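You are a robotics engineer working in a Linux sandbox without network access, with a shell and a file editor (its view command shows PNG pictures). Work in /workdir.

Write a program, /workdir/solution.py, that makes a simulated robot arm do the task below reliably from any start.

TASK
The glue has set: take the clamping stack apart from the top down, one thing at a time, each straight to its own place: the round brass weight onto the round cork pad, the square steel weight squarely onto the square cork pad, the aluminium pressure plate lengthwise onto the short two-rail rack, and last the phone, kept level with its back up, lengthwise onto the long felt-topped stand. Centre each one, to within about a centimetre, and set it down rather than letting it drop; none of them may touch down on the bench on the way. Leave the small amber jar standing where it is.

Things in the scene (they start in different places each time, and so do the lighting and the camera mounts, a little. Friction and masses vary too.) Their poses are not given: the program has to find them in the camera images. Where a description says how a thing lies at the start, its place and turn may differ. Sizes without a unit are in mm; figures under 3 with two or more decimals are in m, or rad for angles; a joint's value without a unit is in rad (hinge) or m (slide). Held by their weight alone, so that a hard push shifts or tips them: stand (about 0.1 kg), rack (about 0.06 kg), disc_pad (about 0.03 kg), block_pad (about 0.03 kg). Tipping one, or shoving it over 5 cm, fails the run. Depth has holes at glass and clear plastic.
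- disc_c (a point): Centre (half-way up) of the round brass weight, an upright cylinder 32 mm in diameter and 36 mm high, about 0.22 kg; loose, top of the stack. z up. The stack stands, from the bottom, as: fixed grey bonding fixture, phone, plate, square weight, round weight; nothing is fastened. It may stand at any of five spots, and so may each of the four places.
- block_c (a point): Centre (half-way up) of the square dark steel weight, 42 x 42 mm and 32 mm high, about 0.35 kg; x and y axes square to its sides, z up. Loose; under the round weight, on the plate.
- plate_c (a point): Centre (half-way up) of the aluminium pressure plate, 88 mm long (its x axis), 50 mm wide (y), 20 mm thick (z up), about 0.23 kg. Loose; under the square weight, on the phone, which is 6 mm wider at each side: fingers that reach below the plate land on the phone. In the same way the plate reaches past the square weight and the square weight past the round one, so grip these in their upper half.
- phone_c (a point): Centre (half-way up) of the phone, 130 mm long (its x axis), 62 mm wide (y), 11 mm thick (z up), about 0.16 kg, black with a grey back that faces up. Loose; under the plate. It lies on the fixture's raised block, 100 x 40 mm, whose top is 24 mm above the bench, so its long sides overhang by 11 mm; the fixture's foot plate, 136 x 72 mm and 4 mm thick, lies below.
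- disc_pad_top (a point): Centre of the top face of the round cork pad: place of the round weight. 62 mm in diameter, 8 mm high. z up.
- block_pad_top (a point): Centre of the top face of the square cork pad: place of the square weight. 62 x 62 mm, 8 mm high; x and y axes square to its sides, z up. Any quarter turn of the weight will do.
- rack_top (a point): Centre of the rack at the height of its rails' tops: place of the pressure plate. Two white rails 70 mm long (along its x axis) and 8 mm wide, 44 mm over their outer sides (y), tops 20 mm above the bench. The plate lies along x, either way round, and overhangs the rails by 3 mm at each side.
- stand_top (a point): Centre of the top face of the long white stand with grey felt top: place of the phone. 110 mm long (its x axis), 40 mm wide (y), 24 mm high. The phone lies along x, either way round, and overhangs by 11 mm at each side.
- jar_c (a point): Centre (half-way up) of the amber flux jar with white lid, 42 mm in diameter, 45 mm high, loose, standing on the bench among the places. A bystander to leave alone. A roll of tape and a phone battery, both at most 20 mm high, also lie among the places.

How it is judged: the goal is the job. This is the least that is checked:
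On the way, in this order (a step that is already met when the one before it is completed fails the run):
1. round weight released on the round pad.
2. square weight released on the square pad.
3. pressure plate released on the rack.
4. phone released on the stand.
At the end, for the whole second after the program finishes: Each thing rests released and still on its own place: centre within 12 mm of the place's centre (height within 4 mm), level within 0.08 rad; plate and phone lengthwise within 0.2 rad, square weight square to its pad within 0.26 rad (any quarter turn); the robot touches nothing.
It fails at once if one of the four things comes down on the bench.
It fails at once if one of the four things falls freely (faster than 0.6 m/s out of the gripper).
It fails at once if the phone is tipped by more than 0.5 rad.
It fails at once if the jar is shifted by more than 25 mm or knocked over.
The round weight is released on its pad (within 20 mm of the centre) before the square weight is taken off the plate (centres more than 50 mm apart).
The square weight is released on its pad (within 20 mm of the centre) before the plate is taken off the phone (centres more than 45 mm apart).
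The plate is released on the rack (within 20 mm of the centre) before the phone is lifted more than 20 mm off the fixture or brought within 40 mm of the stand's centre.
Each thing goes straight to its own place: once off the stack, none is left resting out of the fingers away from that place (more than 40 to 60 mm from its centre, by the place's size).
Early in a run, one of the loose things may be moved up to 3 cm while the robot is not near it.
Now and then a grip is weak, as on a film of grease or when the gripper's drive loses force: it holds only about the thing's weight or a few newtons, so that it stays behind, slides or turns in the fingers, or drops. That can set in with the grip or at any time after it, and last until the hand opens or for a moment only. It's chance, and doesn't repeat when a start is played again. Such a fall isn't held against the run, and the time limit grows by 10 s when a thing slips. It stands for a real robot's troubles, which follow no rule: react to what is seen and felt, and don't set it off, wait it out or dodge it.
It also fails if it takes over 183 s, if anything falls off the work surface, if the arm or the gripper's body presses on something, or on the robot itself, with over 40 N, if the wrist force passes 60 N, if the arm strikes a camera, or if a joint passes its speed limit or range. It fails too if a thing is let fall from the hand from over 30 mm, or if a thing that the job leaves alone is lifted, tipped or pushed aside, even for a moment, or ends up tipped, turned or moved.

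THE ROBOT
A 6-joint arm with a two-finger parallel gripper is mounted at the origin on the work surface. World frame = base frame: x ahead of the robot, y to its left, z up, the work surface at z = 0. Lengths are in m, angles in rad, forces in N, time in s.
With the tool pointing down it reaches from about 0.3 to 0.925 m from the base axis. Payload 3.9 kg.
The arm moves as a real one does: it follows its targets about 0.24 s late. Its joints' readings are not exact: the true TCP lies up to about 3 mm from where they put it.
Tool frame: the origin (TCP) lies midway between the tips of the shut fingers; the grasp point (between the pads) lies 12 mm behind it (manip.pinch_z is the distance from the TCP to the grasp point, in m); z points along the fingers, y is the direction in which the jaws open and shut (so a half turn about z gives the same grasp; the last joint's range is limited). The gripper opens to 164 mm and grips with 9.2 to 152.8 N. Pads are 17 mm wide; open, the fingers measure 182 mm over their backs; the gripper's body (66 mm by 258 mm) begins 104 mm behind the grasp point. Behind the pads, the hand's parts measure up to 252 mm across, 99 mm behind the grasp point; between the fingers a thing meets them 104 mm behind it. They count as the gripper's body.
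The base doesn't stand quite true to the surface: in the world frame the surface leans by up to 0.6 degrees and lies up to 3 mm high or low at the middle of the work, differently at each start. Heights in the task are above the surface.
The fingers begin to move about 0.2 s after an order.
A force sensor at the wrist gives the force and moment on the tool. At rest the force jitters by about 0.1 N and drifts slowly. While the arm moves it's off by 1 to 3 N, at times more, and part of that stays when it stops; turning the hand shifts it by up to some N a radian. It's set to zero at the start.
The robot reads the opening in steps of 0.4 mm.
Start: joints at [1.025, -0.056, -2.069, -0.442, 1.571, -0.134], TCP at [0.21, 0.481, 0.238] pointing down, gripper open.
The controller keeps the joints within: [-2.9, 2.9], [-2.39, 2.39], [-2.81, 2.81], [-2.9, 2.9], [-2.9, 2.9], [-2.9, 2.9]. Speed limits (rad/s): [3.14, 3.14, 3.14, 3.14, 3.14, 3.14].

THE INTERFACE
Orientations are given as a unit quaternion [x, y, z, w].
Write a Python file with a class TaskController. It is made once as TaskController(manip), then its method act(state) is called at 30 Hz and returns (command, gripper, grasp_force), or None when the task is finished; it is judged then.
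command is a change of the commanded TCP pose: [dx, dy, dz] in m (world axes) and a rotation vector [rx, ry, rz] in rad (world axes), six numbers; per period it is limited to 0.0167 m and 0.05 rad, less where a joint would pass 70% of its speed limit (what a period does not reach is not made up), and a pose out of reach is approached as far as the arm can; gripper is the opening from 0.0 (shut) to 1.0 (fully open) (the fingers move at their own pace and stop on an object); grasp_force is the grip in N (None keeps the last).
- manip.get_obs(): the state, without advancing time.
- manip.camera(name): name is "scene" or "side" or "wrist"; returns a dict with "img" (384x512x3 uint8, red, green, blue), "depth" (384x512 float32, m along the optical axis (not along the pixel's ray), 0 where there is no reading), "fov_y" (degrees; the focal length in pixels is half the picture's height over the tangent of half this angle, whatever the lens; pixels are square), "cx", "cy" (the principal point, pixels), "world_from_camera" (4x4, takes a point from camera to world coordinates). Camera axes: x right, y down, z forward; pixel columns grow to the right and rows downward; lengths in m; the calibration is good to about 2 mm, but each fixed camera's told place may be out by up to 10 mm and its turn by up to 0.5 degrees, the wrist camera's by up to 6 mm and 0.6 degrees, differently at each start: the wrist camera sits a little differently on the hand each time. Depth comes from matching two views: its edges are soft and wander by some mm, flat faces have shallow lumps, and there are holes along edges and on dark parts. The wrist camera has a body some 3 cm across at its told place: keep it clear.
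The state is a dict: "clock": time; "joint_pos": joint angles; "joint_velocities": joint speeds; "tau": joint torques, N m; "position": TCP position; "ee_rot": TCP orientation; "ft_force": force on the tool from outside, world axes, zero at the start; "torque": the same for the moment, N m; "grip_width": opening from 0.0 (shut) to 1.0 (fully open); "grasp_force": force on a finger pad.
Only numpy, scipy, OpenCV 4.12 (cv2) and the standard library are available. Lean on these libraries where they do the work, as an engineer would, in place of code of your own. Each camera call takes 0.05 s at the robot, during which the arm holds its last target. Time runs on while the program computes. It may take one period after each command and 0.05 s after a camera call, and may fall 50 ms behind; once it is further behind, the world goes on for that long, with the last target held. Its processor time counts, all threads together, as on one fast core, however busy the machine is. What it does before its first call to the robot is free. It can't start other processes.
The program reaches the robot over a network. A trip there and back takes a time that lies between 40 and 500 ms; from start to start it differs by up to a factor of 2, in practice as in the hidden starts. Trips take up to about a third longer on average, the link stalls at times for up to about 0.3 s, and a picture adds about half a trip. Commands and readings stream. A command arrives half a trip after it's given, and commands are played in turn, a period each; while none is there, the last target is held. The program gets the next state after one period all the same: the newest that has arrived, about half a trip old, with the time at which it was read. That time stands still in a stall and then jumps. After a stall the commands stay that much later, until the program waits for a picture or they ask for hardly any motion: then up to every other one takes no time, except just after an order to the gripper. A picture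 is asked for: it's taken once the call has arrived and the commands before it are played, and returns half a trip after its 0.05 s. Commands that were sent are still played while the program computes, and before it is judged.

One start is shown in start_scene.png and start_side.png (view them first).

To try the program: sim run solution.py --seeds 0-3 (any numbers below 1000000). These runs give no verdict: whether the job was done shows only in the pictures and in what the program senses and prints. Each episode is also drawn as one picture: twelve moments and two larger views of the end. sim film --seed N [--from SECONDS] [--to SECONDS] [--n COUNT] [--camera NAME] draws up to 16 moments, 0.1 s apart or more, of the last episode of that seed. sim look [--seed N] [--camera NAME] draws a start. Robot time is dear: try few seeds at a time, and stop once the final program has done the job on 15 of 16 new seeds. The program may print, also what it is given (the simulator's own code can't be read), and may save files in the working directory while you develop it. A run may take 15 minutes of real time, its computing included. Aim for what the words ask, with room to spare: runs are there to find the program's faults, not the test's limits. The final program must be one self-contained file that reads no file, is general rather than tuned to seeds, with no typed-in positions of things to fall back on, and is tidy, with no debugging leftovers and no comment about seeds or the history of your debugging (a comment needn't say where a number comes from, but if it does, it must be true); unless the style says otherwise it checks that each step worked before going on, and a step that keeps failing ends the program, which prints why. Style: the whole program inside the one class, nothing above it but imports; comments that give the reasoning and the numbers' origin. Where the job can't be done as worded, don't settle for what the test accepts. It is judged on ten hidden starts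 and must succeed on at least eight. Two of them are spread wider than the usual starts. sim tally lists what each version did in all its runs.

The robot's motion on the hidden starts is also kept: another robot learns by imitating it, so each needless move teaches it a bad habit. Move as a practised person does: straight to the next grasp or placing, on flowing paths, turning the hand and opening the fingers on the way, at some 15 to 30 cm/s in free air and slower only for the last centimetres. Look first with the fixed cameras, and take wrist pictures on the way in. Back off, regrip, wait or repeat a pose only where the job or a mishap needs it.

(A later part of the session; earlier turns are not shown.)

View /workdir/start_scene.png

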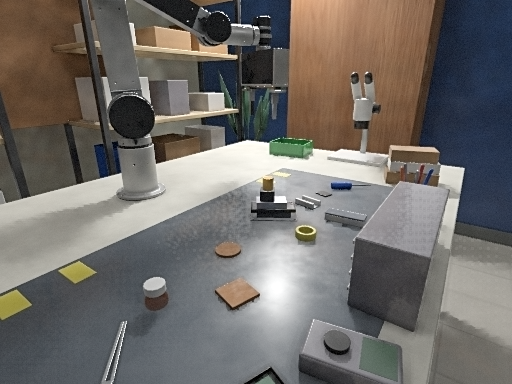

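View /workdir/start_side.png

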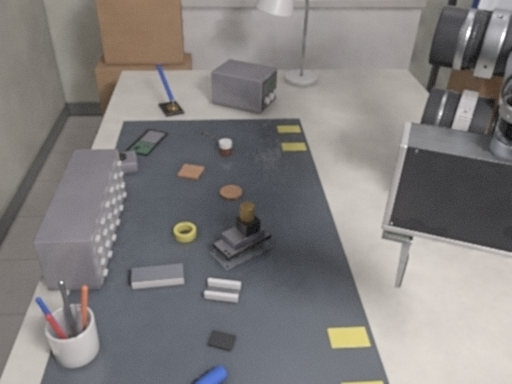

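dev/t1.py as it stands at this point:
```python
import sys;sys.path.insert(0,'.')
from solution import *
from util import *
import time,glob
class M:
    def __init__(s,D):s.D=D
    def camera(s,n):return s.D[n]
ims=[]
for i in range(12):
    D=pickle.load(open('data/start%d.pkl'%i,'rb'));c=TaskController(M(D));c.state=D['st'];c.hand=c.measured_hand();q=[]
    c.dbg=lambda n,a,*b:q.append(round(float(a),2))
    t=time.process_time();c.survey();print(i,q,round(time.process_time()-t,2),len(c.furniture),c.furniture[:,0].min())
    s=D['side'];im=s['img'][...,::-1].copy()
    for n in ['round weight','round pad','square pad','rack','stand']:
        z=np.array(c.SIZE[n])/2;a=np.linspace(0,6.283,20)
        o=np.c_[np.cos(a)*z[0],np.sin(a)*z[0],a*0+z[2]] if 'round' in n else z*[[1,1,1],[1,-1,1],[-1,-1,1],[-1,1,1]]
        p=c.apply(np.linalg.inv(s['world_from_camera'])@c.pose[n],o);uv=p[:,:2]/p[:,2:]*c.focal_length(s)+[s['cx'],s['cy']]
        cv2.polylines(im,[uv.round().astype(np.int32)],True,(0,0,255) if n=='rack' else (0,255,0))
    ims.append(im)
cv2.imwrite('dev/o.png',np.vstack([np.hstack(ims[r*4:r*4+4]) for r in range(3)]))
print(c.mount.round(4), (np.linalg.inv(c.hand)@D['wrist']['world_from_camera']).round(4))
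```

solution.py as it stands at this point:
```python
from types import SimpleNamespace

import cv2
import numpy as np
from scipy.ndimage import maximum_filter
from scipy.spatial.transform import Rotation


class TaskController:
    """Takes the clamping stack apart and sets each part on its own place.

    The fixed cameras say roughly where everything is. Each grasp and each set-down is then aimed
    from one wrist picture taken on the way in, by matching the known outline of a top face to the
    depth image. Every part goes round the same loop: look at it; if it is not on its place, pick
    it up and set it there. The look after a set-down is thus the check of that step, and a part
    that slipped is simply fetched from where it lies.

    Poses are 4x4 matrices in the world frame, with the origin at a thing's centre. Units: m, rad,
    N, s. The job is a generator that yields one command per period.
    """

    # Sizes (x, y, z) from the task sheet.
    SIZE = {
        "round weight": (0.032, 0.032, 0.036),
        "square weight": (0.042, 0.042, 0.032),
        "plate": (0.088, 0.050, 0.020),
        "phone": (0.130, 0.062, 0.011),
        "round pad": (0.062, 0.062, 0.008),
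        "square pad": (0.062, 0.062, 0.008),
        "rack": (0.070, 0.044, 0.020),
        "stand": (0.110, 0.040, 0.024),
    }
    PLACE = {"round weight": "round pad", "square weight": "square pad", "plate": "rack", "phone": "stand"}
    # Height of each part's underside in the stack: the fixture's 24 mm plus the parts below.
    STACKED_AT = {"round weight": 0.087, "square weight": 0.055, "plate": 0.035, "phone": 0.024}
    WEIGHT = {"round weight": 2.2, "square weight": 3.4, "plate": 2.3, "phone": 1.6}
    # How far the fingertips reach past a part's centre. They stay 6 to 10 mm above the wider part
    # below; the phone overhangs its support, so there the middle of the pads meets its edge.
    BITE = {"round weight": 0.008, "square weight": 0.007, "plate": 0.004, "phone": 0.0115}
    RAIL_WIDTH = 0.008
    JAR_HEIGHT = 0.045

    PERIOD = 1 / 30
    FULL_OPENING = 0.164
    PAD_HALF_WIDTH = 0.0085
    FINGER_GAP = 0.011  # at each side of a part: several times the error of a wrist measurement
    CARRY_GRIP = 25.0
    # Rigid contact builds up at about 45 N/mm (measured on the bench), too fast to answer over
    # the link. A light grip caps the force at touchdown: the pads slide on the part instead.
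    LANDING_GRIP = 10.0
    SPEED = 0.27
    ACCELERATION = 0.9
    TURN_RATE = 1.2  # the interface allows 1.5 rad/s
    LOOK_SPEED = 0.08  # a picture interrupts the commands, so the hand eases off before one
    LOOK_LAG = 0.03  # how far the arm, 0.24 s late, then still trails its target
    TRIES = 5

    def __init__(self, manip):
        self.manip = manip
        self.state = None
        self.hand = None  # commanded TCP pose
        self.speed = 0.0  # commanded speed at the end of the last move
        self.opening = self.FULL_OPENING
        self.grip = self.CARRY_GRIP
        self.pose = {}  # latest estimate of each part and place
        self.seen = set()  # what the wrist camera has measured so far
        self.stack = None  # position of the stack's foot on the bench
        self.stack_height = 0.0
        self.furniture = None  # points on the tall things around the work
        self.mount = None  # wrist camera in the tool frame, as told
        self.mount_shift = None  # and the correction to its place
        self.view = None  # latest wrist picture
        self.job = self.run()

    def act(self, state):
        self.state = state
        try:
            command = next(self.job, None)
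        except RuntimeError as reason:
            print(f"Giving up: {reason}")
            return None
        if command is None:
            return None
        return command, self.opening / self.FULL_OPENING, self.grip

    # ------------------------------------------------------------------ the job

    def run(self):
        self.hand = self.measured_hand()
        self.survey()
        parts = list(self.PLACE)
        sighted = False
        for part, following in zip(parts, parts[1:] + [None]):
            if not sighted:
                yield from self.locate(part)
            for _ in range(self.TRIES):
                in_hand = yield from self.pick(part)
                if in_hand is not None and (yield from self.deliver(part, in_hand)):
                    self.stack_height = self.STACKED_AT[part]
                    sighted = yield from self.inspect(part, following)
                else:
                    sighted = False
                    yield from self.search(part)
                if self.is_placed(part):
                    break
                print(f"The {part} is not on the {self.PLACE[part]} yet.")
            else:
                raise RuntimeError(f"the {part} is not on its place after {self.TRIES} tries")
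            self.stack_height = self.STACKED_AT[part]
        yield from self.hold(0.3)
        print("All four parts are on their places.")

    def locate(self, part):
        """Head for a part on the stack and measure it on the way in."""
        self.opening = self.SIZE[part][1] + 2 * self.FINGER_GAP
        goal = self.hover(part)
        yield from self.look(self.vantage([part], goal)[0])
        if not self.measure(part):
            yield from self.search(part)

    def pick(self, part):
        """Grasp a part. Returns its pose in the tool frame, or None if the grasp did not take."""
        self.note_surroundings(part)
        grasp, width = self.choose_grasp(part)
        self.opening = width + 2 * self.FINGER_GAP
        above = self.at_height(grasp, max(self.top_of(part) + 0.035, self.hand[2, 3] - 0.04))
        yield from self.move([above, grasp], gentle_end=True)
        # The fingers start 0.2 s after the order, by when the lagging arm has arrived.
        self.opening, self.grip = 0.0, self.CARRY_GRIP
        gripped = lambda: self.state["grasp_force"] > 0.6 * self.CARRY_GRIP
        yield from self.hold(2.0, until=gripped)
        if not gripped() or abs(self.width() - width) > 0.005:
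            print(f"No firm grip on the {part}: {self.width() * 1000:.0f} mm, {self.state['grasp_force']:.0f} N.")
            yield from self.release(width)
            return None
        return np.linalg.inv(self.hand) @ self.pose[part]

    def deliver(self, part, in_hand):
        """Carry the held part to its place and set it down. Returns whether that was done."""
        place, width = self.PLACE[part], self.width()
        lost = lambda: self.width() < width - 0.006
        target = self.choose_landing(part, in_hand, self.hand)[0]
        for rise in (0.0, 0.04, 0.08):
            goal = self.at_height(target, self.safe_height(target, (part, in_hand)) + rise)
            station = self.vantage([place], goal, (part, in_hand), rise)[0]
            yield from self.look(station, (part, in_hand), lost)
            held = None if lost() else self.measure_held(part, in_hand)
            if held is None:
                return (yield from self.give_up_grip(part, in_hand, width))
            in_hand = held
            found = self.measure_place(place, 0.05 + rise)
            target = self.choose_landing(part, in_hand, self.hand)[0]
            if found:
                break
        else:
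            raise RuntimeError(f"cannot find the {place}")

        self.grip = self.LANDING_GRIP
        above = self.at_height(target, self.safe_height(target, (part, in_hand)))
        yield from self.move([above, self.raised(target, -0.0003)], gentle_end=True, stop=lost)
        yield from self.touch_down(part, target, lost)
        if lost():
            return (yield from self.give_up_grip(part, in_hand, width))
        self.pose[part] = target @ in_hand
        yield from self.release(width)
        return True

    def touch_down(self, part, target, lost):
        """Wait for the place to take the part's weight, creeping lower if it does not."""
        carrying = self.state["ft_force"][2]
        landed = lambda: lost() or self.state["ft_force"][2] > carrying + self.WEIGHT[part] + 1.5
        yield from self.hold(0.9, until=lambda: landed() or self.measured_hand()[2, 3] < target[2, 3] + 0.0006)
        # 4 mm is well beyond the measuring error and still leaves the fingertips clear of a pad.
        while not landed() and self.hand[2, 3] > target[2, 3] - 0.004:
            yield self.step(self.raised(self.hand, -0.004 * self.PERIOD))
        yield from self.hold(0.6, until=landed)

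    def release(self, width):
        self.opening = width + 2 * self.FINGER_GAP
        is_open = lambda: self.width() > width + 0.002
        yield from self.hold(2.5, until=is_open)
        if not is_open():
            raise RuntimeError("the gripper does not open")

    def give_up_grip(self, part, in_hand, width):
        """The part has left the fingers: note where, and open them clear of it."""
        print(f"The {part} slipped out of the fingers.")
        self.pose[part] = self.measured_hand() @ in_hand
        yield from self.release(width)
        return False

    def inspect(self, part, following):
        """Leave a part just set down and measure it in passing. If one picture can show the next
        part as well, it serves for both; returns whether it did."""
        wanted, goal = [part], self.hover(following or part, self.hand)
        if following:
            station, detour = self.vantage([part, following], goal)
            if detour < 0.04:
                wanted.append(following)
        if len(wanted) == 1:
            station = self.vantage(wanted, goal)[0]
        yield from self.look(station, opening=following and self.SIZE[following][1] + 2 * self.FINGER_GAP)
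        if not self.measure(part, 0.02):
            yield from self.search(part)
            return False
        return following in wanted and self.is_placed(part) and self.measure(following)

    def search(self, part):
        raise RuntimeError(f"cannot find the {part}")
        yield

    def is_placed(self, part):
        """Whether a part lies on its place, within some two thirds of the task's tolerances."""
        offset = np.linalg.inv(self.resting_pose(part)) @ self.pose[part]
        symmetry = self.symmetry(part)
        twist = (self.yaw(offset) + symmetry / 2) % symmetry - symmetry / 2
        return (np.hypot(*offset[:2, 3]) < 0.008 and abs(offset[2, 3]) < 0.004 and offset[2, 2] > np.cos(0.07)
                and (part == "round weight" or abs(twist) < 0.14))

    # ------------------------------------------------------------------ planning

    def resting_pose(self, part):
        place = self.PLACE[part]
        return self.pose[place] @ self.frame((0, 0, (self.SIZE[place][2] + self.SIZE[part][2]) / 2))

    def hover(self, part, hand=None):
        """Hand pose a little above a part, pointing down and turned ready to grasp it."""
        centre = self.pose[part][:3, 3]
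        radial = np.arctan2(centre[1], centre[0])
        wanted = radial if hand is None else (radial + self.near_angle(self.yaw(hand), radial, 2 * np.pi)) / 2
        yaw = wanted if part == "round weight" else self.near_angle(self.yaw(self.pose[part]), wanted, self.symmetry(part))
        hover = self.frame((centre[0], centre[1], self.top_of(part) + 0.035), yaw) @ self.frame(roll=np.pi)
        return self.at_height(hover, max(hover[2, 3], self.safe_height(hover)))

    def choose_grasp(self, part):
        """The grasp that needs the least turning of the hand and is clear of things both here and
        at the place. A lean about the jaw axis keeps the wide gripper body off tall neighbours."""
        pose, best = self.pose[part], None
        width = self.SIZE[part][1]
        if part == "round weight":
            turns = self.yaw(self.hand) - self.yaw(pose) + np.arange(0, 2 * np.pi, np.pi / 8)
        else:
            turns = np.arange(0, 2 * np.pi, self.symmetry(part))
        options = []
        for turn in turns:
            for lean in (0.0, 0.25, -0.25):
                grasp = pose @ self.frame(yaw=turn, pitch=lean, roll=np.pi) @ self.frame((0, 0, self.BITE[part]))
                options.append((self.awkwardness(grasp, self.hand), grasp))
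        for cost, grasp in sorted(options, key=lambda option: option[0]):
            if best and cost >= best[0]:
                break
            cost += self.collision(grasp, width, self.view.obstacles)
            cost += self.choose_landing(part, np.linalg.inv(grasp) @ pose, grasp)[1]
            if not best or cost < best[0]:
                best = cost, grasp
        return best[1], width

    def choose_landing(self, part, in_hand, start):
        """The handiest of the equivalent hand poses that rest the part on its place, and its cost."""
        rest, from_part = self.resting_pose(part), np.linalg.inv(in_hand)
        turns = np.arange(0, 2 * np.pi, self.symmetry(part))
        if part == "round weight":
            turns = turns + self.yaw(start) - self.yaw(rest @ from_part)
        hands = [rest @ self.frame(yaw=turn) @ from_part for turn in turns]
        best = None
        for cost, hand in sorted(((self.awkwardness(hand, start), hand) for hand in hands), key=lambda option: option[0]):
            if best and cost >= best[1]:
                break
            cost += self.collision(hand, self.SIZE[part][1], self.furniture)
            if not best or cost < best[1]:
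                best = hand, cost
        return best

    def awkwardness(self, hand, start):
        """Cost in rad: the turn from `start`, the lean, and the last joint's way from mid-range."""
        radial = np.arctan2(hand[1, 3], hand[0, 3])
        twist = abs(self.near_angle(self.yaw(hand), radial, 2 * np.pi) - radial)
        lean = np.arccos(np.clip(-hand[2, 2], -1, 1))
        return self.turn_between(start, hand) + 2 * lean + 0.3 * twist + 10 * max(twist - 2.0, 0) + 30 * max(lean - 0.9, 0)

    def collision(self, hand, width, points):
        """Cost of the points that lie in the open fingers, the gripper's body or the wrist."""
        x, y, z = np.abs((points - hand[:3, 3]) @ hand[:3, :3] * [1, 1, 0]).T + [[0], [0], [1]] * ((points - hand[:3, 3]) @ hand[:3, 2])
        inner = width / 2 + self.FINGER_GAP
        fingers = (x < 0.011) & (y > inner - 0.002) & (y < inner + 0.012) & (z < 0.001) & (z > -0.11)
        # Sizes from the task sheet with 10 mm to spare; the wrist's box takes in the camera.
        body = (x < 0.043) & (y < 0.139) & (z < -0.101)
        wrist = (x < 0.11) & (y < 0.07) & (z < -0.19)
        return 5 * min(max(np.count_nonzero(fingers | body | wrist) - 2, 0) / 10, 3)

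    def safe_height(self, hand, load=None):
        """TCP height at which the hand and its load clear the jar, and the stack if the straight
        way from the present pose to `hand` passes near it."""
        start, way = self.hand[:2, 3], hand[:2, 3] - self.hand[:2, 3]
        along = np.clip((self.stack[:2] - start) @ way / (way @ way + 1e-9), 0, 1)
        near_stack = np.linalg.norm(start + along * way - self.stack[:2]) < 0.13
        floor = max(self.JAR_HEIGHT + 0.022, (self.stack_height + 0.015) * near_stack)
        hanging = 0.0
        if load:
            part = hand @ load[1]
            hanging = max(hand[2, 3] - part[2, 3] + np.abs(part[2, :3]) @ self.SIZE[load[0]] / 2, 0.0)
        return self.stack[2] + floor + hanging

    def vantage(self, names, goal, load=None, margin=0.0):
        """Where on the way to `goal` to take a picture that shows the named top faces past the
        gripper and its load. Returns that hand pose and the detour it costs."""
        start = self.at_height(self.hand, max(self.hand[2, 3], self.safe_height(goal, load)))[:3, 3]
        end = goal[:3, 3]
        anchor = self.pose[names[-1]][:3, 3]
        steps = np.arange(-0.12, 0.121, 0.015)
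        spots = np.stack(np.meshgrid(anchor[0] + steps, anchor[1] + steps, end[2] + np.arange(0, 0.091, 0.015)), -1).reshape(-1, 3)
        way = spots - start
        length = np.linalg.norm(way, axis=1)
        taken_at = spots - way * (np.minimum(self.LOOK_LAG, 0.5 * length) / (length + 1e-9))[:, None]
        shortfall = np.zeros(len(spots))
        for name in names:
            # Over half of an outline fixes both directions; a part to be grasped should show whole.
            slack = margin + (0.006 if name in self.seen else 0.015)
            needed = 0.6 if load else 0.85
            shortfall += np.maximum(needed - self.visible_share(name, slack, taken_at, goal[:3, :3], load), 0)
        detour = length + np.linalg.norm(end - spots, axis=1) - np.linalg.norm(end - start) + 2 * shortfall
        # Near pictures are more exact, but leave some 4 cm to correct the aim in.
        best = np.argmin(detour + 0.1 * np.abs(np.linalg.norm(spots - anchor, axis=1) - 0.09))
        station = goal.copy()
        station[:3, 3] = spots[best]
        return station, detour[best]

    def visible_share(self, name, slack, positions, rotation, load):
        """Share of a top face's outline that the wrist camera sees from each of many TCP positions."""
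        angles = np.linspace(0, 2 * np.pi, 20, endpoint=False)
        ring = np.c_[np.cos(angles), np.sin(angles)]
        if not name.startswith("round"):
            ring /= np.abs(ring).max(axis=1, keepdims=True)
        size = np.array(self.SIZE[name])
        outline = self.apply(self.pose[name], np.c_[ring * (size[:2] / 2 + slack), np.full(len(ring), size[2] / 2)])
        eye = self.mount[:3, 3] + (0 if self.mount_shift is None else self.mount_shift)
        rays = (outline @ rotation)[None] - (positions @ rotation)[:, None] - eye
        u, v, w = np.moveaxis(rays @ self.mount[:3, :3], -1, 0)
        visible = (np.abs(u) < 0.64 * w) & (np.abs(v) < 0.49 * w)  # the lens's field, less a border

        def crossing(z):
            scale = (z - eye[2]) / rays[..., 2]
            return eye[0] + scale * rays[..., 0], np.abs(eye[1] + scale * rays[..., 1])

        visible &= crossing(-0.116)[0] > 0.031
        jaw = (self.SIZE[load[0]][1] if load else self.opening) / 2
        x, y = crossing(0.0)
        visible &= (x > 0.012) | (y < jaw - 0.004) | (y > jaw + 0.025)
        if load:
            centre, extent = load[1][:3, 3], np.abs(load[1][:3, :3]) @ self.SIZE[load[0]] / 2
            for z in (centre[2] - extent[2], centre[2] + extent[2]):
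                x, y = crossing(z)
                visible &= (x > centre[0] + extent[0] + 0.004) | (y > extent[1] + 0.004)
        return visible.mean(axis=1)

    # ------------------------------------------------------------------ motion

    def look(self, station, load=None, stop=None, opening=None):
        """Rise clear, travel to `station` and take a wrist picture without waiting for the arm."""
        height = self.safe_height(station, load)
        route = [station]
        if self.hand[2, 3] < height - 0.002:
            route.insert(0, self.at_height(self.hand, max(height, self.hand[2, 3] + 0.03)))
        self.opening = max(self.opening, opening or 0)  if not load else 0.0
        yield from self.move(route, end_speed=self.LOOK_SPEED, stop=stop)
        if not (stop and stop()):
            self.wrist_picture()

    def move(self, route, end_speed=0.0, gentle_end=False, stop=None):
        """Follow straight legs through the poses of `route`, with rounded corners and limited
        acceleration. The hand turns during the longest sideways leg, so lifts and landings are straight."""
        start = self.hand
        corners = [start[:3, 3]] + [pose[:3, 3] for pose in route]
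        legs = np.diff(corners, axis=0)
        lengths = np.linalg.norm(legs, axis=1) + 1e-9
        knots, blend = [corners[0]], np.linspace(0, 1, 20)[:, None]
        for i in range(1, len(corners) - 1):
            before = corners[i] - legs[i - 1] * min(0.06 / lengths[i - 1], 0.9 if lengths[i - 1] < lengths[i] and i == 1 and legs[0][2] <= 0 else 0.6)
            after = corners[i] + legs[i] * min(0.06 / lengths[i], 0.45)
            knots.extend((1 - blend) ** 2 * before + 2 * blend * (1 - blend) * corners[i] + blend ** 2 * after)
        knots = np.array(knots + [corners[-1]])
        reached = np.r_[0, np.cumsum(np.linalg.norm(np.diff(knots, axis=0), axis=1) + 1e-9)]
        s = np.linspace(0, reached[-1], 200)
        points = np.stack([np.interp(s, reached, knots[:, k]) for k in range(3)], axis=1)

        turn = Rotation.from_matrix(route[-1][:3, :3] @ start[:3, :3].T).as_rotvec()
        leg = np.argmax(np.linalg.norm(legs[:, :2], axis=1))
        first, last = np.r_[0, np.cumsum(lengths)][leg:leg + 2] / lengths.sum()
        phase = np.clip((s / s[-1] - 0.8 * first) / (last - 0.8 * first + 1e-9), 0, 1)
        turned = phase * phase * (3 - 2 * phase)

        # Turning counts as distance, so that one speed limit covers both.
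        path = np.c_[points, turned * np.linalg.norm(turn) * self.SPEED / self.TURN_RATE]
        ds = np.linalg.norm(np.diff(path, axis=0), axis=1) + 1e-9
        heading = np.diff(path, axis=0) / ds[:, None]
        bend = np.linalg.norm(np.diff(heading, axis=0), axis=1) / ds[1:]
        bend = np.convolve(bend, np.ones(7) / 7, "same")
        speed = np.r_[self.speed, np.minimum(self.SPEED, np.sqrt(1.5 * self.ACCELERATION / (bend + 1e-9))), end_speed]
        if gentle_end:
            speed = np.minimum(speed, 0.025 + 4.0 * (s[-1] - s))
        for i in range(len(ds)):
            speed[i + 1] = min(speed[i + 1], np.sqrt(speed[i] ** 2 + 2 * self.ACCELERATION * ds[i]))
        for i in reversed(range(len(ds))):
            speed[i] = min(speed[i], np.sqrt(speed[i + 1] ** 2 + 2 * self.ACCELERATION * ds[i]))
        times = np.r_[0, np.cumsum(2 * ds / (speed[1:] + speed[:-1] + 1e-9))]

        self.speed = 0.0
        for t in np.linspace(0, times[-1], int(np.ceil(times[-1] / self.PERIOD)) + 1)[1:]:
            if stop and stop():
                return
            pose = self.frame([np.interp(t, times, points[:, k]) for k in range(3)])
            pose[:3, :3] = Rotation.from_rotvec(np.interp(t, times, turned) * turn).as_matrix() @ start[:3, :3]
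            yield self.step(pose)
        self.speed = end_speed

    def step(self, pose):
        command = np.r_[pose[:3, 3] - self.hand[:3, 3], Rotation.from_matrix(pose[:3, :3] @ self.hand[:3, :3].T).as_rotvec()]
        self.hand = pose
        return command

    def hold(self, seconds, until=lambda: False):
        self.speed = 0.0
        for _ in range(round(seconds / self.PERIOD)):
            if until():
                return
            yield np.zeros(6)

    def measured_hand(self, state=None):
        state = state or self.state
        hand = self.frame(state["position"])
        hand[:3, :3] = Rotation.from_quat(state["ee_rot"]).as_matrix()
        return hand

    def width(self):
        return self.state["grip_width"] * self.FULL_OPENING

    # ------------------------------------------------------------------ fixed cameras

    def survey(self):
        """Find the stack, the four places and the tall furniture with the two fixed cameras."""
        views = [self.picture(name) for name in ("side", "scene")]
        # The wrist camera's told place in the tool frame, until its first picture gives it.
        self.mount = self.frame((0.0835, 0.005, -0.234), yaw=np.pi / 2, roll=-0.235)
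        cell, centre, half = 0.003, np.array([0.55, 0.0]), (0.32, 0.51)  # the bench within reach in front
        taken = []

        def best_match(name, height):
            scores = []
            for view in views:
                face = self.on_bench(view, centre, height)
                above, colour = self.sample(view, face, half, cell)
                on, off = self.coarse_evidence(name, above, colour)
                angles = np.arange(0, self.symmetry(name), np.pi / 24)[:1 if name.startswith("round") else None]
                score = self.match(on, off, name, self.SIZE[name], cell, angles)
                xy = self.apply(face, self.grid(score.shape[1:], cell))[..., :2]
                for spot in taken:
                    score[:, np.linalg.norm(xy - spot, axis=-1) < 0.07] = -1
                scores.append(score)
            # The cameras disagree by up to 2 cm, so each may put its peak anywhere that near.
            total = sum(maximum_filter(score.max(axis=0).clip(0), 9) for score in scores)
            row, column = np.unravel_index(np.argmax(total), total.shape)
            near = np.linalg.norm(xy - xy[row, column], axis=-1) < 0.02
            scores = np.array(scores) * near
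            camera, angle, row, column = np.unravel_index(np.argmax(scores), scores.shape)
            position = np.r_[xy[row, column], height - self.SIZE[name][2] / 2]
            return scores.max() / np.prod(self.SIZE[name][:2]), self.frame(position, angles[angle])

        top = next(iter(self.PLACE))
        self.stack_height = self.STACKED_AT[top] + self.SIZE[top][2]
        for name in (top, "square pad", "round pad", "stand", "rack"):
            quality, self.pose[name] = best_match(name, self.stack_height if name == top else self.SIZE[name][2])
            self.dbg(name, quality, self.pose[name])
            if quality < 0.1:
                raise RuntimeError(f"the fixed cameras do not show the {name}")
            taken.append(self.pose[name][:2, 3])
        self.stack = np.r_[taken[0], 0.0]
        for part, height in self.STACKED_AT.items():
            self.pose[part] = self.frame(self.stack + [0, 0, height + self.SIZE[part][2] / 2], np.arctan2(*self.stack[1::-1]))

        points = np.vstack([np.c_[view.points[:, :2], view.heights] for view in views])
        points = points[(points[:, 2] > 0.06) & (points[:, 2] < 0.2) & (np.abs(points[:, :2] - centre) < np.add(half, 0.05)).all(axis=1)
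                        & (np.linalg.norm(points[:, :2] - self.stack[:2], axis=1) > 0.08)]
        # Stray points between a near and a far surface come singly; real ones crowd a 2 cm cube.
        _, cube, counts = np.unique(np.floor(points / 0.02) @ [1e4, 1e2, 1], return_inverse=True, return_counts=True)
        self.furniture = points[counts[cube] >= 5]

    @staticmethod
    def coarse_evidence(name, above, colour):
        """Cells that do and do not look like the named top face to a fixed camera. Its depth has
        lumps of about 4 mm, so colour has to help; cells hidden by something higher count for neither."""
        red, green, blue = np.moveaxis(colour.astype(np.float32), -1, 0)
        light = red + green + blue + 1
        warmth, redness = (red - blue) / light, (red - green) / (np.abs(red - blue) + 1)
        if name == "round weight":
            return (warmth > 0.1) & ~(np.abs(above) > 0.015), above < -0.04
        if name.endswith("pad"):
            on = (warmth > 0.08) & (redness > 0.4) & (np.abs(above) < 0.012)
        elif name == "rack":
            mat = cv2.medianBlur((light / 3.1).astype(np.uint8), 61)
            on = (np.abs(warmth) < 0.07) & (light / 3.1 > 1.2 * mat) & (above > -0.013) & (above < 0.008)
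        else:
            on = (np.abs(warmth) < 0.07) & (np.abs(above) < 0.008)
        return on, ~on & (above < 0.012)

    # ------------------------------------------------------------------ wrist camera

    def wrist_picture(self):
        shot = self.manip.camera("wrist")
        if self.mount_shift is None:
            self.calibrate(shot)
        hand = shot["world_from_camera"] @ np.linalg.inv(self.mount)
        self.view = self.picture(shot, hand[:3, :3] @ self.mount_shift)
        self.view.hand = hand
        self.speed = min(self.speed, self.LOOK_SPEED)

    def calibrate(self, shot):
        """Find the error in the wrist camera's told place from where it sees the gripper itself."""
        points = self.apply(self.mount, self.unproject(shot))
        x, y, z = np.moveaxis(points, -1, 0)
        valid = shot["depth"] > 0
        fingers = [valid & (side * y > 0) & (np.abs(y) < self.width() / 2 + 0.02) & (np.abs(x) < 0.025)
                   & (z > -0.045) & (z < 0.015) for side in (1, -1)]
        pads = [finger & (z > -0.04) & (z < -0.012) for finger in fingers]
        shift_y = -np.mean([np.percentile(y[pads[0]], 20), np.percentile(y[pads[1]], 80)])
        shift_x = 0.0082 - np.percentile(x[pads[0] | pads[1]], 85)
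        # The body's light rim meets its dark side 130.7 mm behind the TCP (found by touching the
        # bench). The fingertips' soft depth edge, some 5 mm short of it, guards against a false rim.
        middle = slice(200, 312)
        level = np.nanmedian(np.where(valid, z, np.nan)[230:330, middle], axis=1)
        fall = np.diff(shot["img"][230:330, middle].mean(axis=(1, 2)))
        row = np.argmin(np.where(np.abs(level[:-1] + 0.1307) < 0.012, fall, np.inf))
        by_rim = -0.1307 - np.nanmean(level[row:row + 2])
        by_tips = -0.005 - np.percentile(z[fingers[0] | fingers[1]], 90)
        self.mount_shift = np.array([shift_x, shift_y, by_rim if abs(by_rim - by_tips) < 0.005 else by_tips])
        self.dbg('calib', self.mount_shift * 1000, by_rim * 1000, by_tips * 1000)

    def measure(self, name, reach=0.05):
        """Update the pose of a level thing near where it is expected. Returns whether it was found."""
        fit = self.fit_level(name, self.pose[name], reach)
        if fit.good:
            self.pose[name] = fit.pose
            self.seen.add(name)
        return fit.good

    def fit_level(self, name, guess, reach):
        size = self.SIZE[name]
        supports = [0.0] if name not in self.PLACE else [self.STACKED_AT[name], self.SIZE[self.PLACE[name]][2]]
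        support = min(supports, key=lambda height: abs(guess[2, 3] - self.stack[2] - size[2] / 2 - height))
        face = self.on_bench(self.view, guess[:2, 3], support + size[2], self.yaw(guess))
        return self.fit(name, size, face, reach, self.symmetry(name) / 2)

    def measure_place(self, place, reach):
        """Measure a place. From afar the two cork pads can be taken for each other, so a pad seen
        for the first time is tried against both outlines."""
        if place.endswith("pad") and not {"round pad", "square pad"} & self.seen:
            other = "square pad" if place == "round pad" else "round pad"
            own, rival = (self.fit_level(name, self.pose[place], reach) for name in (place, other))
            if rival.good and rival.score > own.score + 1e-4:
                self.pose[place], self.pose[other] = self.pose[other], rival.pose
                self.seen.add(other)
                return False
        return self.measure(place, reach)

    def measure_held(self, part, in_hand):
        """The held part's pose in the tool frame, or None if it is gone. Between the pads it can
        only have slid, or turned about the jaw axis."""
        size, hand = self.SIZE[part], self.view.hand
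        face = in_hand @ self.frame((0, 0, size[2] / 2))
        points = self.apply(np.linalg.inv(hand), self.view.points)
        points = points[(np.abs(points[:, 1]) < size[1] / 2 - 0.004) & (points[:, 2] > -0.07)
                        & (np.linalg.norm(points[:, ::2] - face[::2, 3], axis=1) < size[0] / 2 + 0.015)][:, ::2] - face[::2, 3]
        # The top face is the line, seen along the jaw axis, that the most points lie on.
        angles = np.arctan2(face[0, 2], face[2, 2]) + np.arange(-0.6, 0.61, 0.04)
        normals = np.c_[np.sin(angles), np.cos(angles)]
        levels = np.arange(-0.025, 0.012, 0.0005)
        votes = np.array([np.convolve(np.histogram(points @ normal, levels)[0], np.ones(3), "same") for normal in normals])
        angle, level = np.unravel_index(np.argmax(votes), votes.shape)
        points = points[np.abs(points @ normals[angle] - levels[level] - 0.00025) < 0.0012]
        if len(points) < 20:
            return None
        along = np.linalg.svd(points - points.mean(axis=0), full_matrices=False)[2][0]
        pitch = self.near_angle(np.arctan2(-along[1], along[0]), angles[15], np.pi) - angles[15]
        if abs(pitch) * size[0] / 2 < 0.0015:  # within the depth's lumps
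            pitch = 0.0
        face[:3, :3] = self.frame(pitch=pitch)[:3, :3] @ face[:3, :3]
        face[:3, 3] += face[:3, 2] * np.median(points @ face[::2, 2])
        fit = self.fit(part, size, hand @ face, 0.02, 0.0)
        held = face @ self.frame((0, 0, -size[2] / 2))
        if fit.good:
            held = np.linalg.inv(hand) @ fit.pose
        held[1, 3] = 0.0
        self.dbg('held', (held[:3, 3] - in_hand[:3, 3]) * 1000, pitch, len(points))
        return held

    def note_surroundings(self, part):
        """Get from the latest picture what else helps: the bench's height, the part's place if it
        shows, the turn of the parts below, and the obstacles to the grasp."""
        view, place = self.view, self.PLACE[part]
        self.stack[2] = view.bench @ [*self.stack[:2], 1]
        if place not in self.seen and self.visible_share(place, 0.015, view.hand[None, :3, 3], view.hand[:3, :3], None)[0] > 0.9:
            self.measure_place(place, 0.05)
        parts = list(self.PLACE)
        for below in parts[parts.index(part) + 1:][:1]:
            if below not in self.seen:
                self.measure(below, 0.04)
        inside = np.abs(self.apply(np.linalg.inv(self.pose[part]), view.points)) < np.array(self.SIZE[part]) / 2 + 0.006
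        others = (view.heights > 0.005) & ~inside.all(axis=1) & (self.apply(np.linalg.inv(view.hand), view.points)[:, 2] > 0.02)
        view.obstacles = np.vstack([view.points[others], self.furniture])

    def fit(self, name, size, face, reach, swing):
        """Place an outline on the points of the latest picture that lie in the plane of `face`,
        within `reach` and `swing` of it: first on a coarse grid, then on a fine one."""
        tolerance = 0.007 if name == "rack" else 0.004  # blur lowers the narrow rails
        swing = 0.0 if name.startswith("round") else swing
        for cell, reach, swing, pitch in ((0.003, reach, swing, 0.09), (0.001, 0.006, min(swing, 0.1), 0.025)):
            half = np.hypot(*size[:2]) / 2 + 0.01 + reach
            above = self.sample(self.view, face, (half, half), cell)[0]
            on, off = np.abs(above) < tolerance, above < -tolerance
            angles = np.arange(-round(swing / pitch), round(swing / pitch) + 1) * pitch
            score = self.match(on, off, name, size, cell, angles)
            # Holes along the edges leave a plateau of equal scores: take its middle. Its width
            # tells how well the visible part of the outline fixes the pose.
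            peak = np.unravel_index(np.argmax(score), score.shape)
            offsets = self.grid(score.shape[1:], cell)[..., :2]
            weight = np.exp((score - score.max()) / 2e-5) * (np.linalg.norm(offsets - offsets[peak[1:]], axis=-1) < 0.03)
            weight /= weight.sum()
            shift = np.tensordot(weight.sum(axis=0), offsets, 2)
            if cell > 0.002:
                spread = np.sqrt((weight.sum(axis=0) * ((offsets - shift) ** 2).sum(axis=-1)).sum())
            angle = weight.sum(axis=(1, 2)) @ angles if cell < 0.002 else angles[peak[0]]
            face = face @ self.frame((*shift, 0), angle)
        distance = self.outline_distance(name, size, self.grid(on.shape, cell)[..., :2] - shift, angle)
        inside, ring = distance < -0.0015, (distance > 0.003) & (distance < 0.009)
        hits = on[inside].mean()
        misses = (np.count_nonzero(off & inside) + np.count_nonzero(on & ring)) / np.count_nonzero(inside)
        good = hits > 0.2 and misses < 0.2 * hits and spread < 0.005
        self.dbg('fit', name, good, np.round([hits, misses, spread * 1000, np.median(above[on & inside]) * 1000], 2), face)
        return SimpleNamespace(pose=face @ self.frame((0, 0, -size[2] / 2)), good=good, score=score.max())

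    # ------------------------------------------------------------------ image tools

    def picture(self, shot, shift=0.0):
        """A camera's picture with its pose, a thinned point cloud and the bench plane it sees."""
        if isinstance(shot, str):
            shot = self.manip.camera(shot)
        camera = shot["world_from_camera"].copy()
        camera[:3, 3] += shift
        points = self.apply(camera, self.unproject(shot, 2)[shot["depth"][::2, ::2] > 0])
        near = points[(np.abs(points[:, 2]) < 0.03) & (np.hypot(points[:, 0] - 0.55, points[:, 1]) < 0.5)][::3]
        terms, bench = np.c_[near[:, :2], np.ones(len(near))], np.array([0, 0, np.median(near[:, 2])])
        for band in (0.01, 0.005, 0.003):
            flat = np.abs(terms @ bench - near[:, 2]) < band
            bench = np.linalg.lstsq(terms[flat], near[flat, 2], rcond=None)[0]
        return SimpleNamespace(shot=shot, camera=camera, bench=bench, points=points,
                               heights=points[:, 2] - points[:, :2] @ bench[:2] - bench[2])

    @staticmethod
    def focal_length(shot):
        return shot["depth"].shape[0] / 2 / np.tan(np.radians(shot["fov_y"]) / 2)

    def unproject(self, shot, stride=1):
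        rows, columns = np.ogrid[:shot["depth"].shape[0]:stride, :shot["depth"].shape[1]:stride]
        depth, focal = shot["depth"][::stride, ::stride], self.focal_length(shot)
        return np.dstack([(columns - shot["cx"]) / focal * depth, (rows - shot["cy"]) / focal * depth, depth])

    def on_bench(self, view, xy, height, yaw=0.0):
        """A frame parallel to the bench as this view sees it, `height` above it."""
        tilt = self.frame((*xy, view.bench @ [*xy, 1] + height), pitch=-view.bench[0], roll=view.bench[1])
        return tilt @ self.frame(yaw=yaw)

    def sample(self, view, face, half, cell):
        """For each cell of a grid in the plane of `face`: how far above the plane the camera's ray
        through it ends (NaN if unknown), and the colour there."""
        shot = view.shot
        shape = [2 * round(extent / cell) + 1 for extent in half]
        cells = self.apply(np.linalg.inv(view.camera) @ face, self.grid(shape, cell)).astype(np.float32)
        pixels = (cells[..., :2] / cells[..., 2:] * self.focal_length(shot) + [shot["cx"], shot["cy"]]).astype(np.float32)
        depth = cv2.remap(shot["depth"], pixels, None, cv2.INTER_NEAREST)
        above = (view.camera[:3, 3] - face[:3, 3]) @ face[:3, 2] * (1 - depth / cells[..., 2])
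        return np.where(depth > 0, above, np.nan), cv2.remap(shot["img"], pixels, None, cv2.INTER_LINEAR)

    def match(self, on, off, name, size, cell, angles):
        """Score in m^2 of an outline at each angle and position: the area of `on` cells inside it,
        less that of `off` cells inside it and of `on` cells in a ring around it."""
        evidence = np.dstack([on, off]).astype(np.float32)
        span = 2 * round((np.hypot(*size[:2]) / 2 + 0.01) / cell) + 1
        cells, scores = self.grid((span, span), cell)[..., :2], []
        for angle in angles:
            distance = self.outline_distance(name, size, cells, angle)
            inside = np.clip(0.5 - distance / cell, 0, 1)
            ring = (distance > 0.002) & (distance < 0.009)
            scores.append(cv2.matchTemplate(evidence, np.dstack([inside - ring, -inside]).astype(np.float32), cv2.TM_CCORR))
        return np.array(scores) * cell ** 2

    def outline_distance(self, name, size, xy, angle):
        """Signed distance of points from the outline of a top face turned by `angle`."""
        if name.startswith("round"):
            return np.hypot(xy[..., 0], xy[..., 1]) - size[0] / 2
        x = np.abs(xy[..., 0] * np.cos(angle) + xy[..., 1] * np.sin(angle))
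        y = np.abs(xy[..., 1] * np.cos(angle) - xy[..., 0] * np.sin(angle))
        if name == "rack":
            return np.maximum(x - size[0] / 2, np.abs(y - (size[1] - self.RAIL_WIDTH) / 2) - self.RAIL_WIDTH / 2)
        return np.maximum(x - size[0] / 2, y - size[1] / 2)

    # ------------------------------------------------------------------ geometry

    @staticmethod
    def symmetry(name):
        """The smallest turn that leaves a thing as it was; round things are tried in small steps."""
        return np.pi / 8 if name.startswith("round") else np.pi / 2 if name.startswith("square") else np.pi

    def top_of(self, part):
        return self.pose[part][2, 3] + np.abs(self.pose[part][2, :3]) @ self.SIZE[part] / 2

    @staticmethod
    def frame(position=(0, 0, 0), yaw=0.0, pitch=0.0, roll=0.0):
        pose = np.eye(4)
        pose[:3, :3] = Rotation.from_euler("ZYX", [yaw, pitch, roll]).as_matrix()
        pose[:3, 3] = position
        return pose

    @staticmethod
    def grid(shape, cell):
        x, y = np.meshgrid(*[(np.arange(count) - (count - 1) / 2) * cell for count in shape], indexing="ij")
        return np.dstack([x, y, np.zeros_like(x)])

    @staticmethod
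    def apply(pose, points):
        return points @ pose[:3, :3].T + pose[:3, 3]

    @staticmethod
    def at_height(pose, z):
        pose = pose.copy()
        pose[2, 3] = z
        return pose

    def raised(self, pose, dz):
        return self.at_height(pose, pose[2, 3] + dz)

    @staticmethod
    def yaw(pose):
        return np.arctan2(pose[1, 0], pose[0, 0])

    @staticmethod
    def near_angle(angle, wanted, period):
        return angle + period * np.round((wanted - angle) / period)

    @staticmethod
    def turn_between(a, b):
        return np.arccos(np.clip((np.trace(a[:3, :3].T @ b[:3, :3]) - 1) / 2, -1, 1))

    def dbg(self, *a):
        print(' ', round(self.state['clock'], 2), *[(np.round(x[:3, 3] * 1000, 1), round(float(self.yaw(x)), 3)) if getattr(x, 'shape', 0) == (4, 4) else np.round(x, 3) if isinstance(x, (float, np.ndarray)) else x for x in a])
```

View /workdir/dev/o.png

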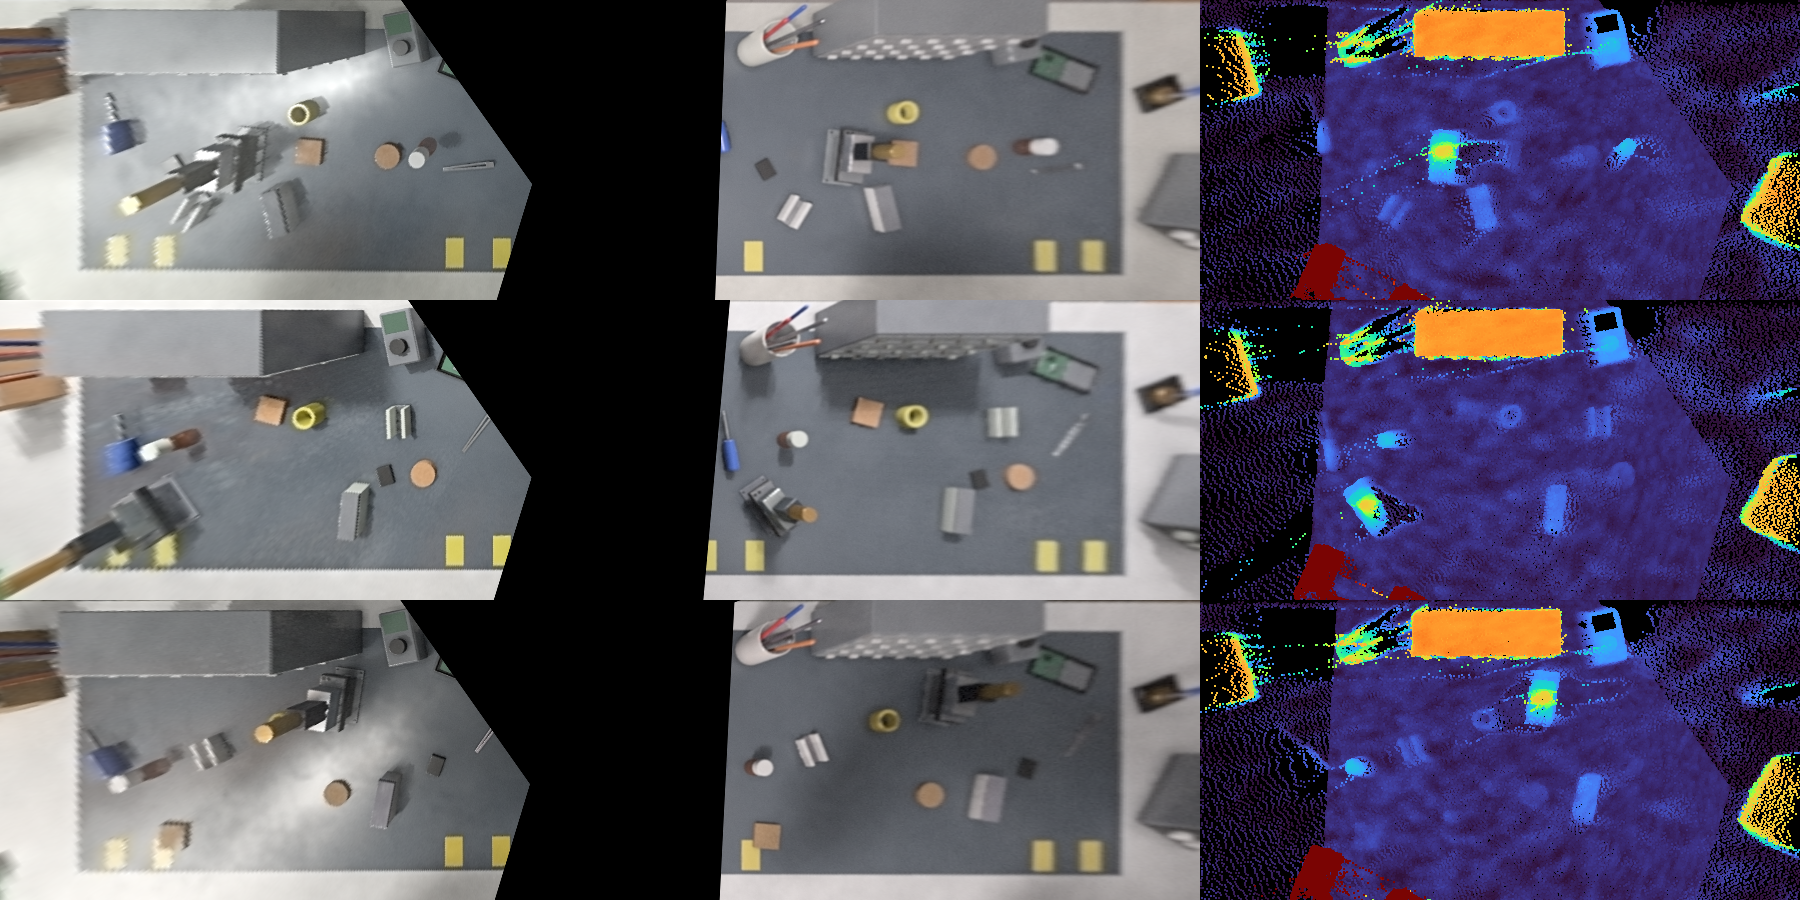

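```bash
cd /workdir; python3 - <<'E'
s=open('solution.py').read()
def rep(a,b,n=1):
    global s
    assert s.count(a)>=1,a
    s=s.replace(a,b)
rep('''        # The wrist camera's told place in the tool frame, until its first picture gives it.
        self.mount = self.frame((0.0835, 0.005, -0.234), yaw=np.pi / 2, roll=-0.235)
''','')
rep("cell, centre, half = 0.003,","cell, centre, half = 0.004,")
rep("np.pi / 24)[:1","np.pi / 16)[:1")
rep("score = self.match(on, off, name, self.SIZE[name], cell, angles)",'''outline = "box" if name == "rack" else name  # from afar its rails blur into one
                score = self.match(on, off, outline, self.SIZE[name], cell, angles)''')
rep("clip(0), 9)","clip(0), 7)")
rep('''        self.survey()
''','''        self.calibrate()
        self.survey()
''')
rep('''        if self.mount_shift is None:
            self.calibrate(shot)
''','')
rep('''    def calibrate(self, shot):
        """Find the error in the wrist camera's told place from where it sees the gripper itself."""
''','''    def calibrate(self):
        """Find the error in the wrist camera's told place from where it sees the gripper itself."""
        shot = self.manip.camera("wrist")
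        self.mount = np.linalg.inv(self.hand) @ shot["world_from_camera"]
''')
rep("(0 if self.mount_shift is None else self.mount_shift)","self.mount_shift")
open('solution.py','w').write(s)
E
sed -i 's/c.dbg=lambda/c.calibrate();c.dbg=lambda/' dev/t1.py
OMP_NUM_THREADS=1 OPENBLAS_NUM_THREADS=1 python3 dev/t1.py
```

View /workdir/dev/o.png

```text
  0.0 calib [ 2.679 -2.455  3.163] 3.163 5.777
0 [0.51, 0.52, 0.68, 0.79, 0.43] 0.72 3452 0.7857853144603894
  0.0 calib [1.462 3.405 2.425] 2.425 2.771
1 [0.62, 0.9, 0.74, 0.9, 0.77] 0.71 3126 0.7865282819435016
  0.0 calib [ 3.406 -1.612  0.2  ] 0.2 2.084
2 [0.55, 0.93, 0.72, 0.83, 0.15] 0.76 3237 0.8015273637311336
  0.0 calib [-2.354 -0.727 -2.458] -2.458 -0.88
3 [0.54, 0.91, 0.72, 0.88, 0.54] 0.77 3639 0.793007677740212
  0.0 calib [-1.143 -0.862  4.727] 4.727 4.853
4 [0.52, 0.88, 0.7, 0.85, 0.68] 0.76 3237 0.7836316393382663
  0.0 calib [-5.45  -2.268 -0.931] -0.931 -0.277
5 [0.46, 0.9, 0.74, 0.8, 0.11] 0.79 3159 0.7899759066205871
  0.0 calib [-0.755 -2.559  6.892] 6.892 5.449
6 [0.5, 0.57, 0.62, 0.92, 0.18] 0.75 3401 0.7909397065536804
  0.0 calib [0.791 1.179 2.481] 2.481 3.996
7 [0.47, 0.83, 0.7, 0.8, 0.52] 0.61 3116 0.7852035732720503
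  0.0 calib [-0.09   0.969  3.167] 3.167 2.716
8 [0.64, 0.88, 0.72, 0.78, 0.5] 0.77 3322 0.7886047026237182
  0.0 calib [-1.627 -3.21   3.906] 3.906 5.453
9 [0.66, 0.87, 0.75, 0.87, 0.53] 0.62 3258 0.7943345147178238
  0.0 calib [ 2.835  3.541 -1.613] -1.613 0.797
10 [0.53, 0.9, 0.71, 0.78, 0.18] 0.63 3165 0.7888323329542068
  0.0 calib [ 3.204 -2.773 -0.42 ] -0.42 1.598
11 [0.52, 0.85, 0.71, 0.84, 0.71] 0.63 3567 0.8006289628833108
[[ 9.000e-04 -9.724e-01 -2.335e-01  8.350e-02]
 [ 1.000e+00  1.200e-03 -9.000e-04  4.900e-03]
 [ 1.200e-03 -2.335e-01  9.724e-01 -2.343e-01]
 [ 0.000e+00  0.000e+00  0.000e+00  1.000e+00]] [[ 9.000e-04 -9.724e-01 -2.335e-01  8.350e-02]
 [ 1.000e+00  1.200e-03 -9.000e-04  4.900e-03]
 [ 1.200e-03 -2.335e-01  9.724e-01 -2.343e-01]
 [ 0.000e+00  0.000e+00  0.000e+00  1.000e+00]]
```

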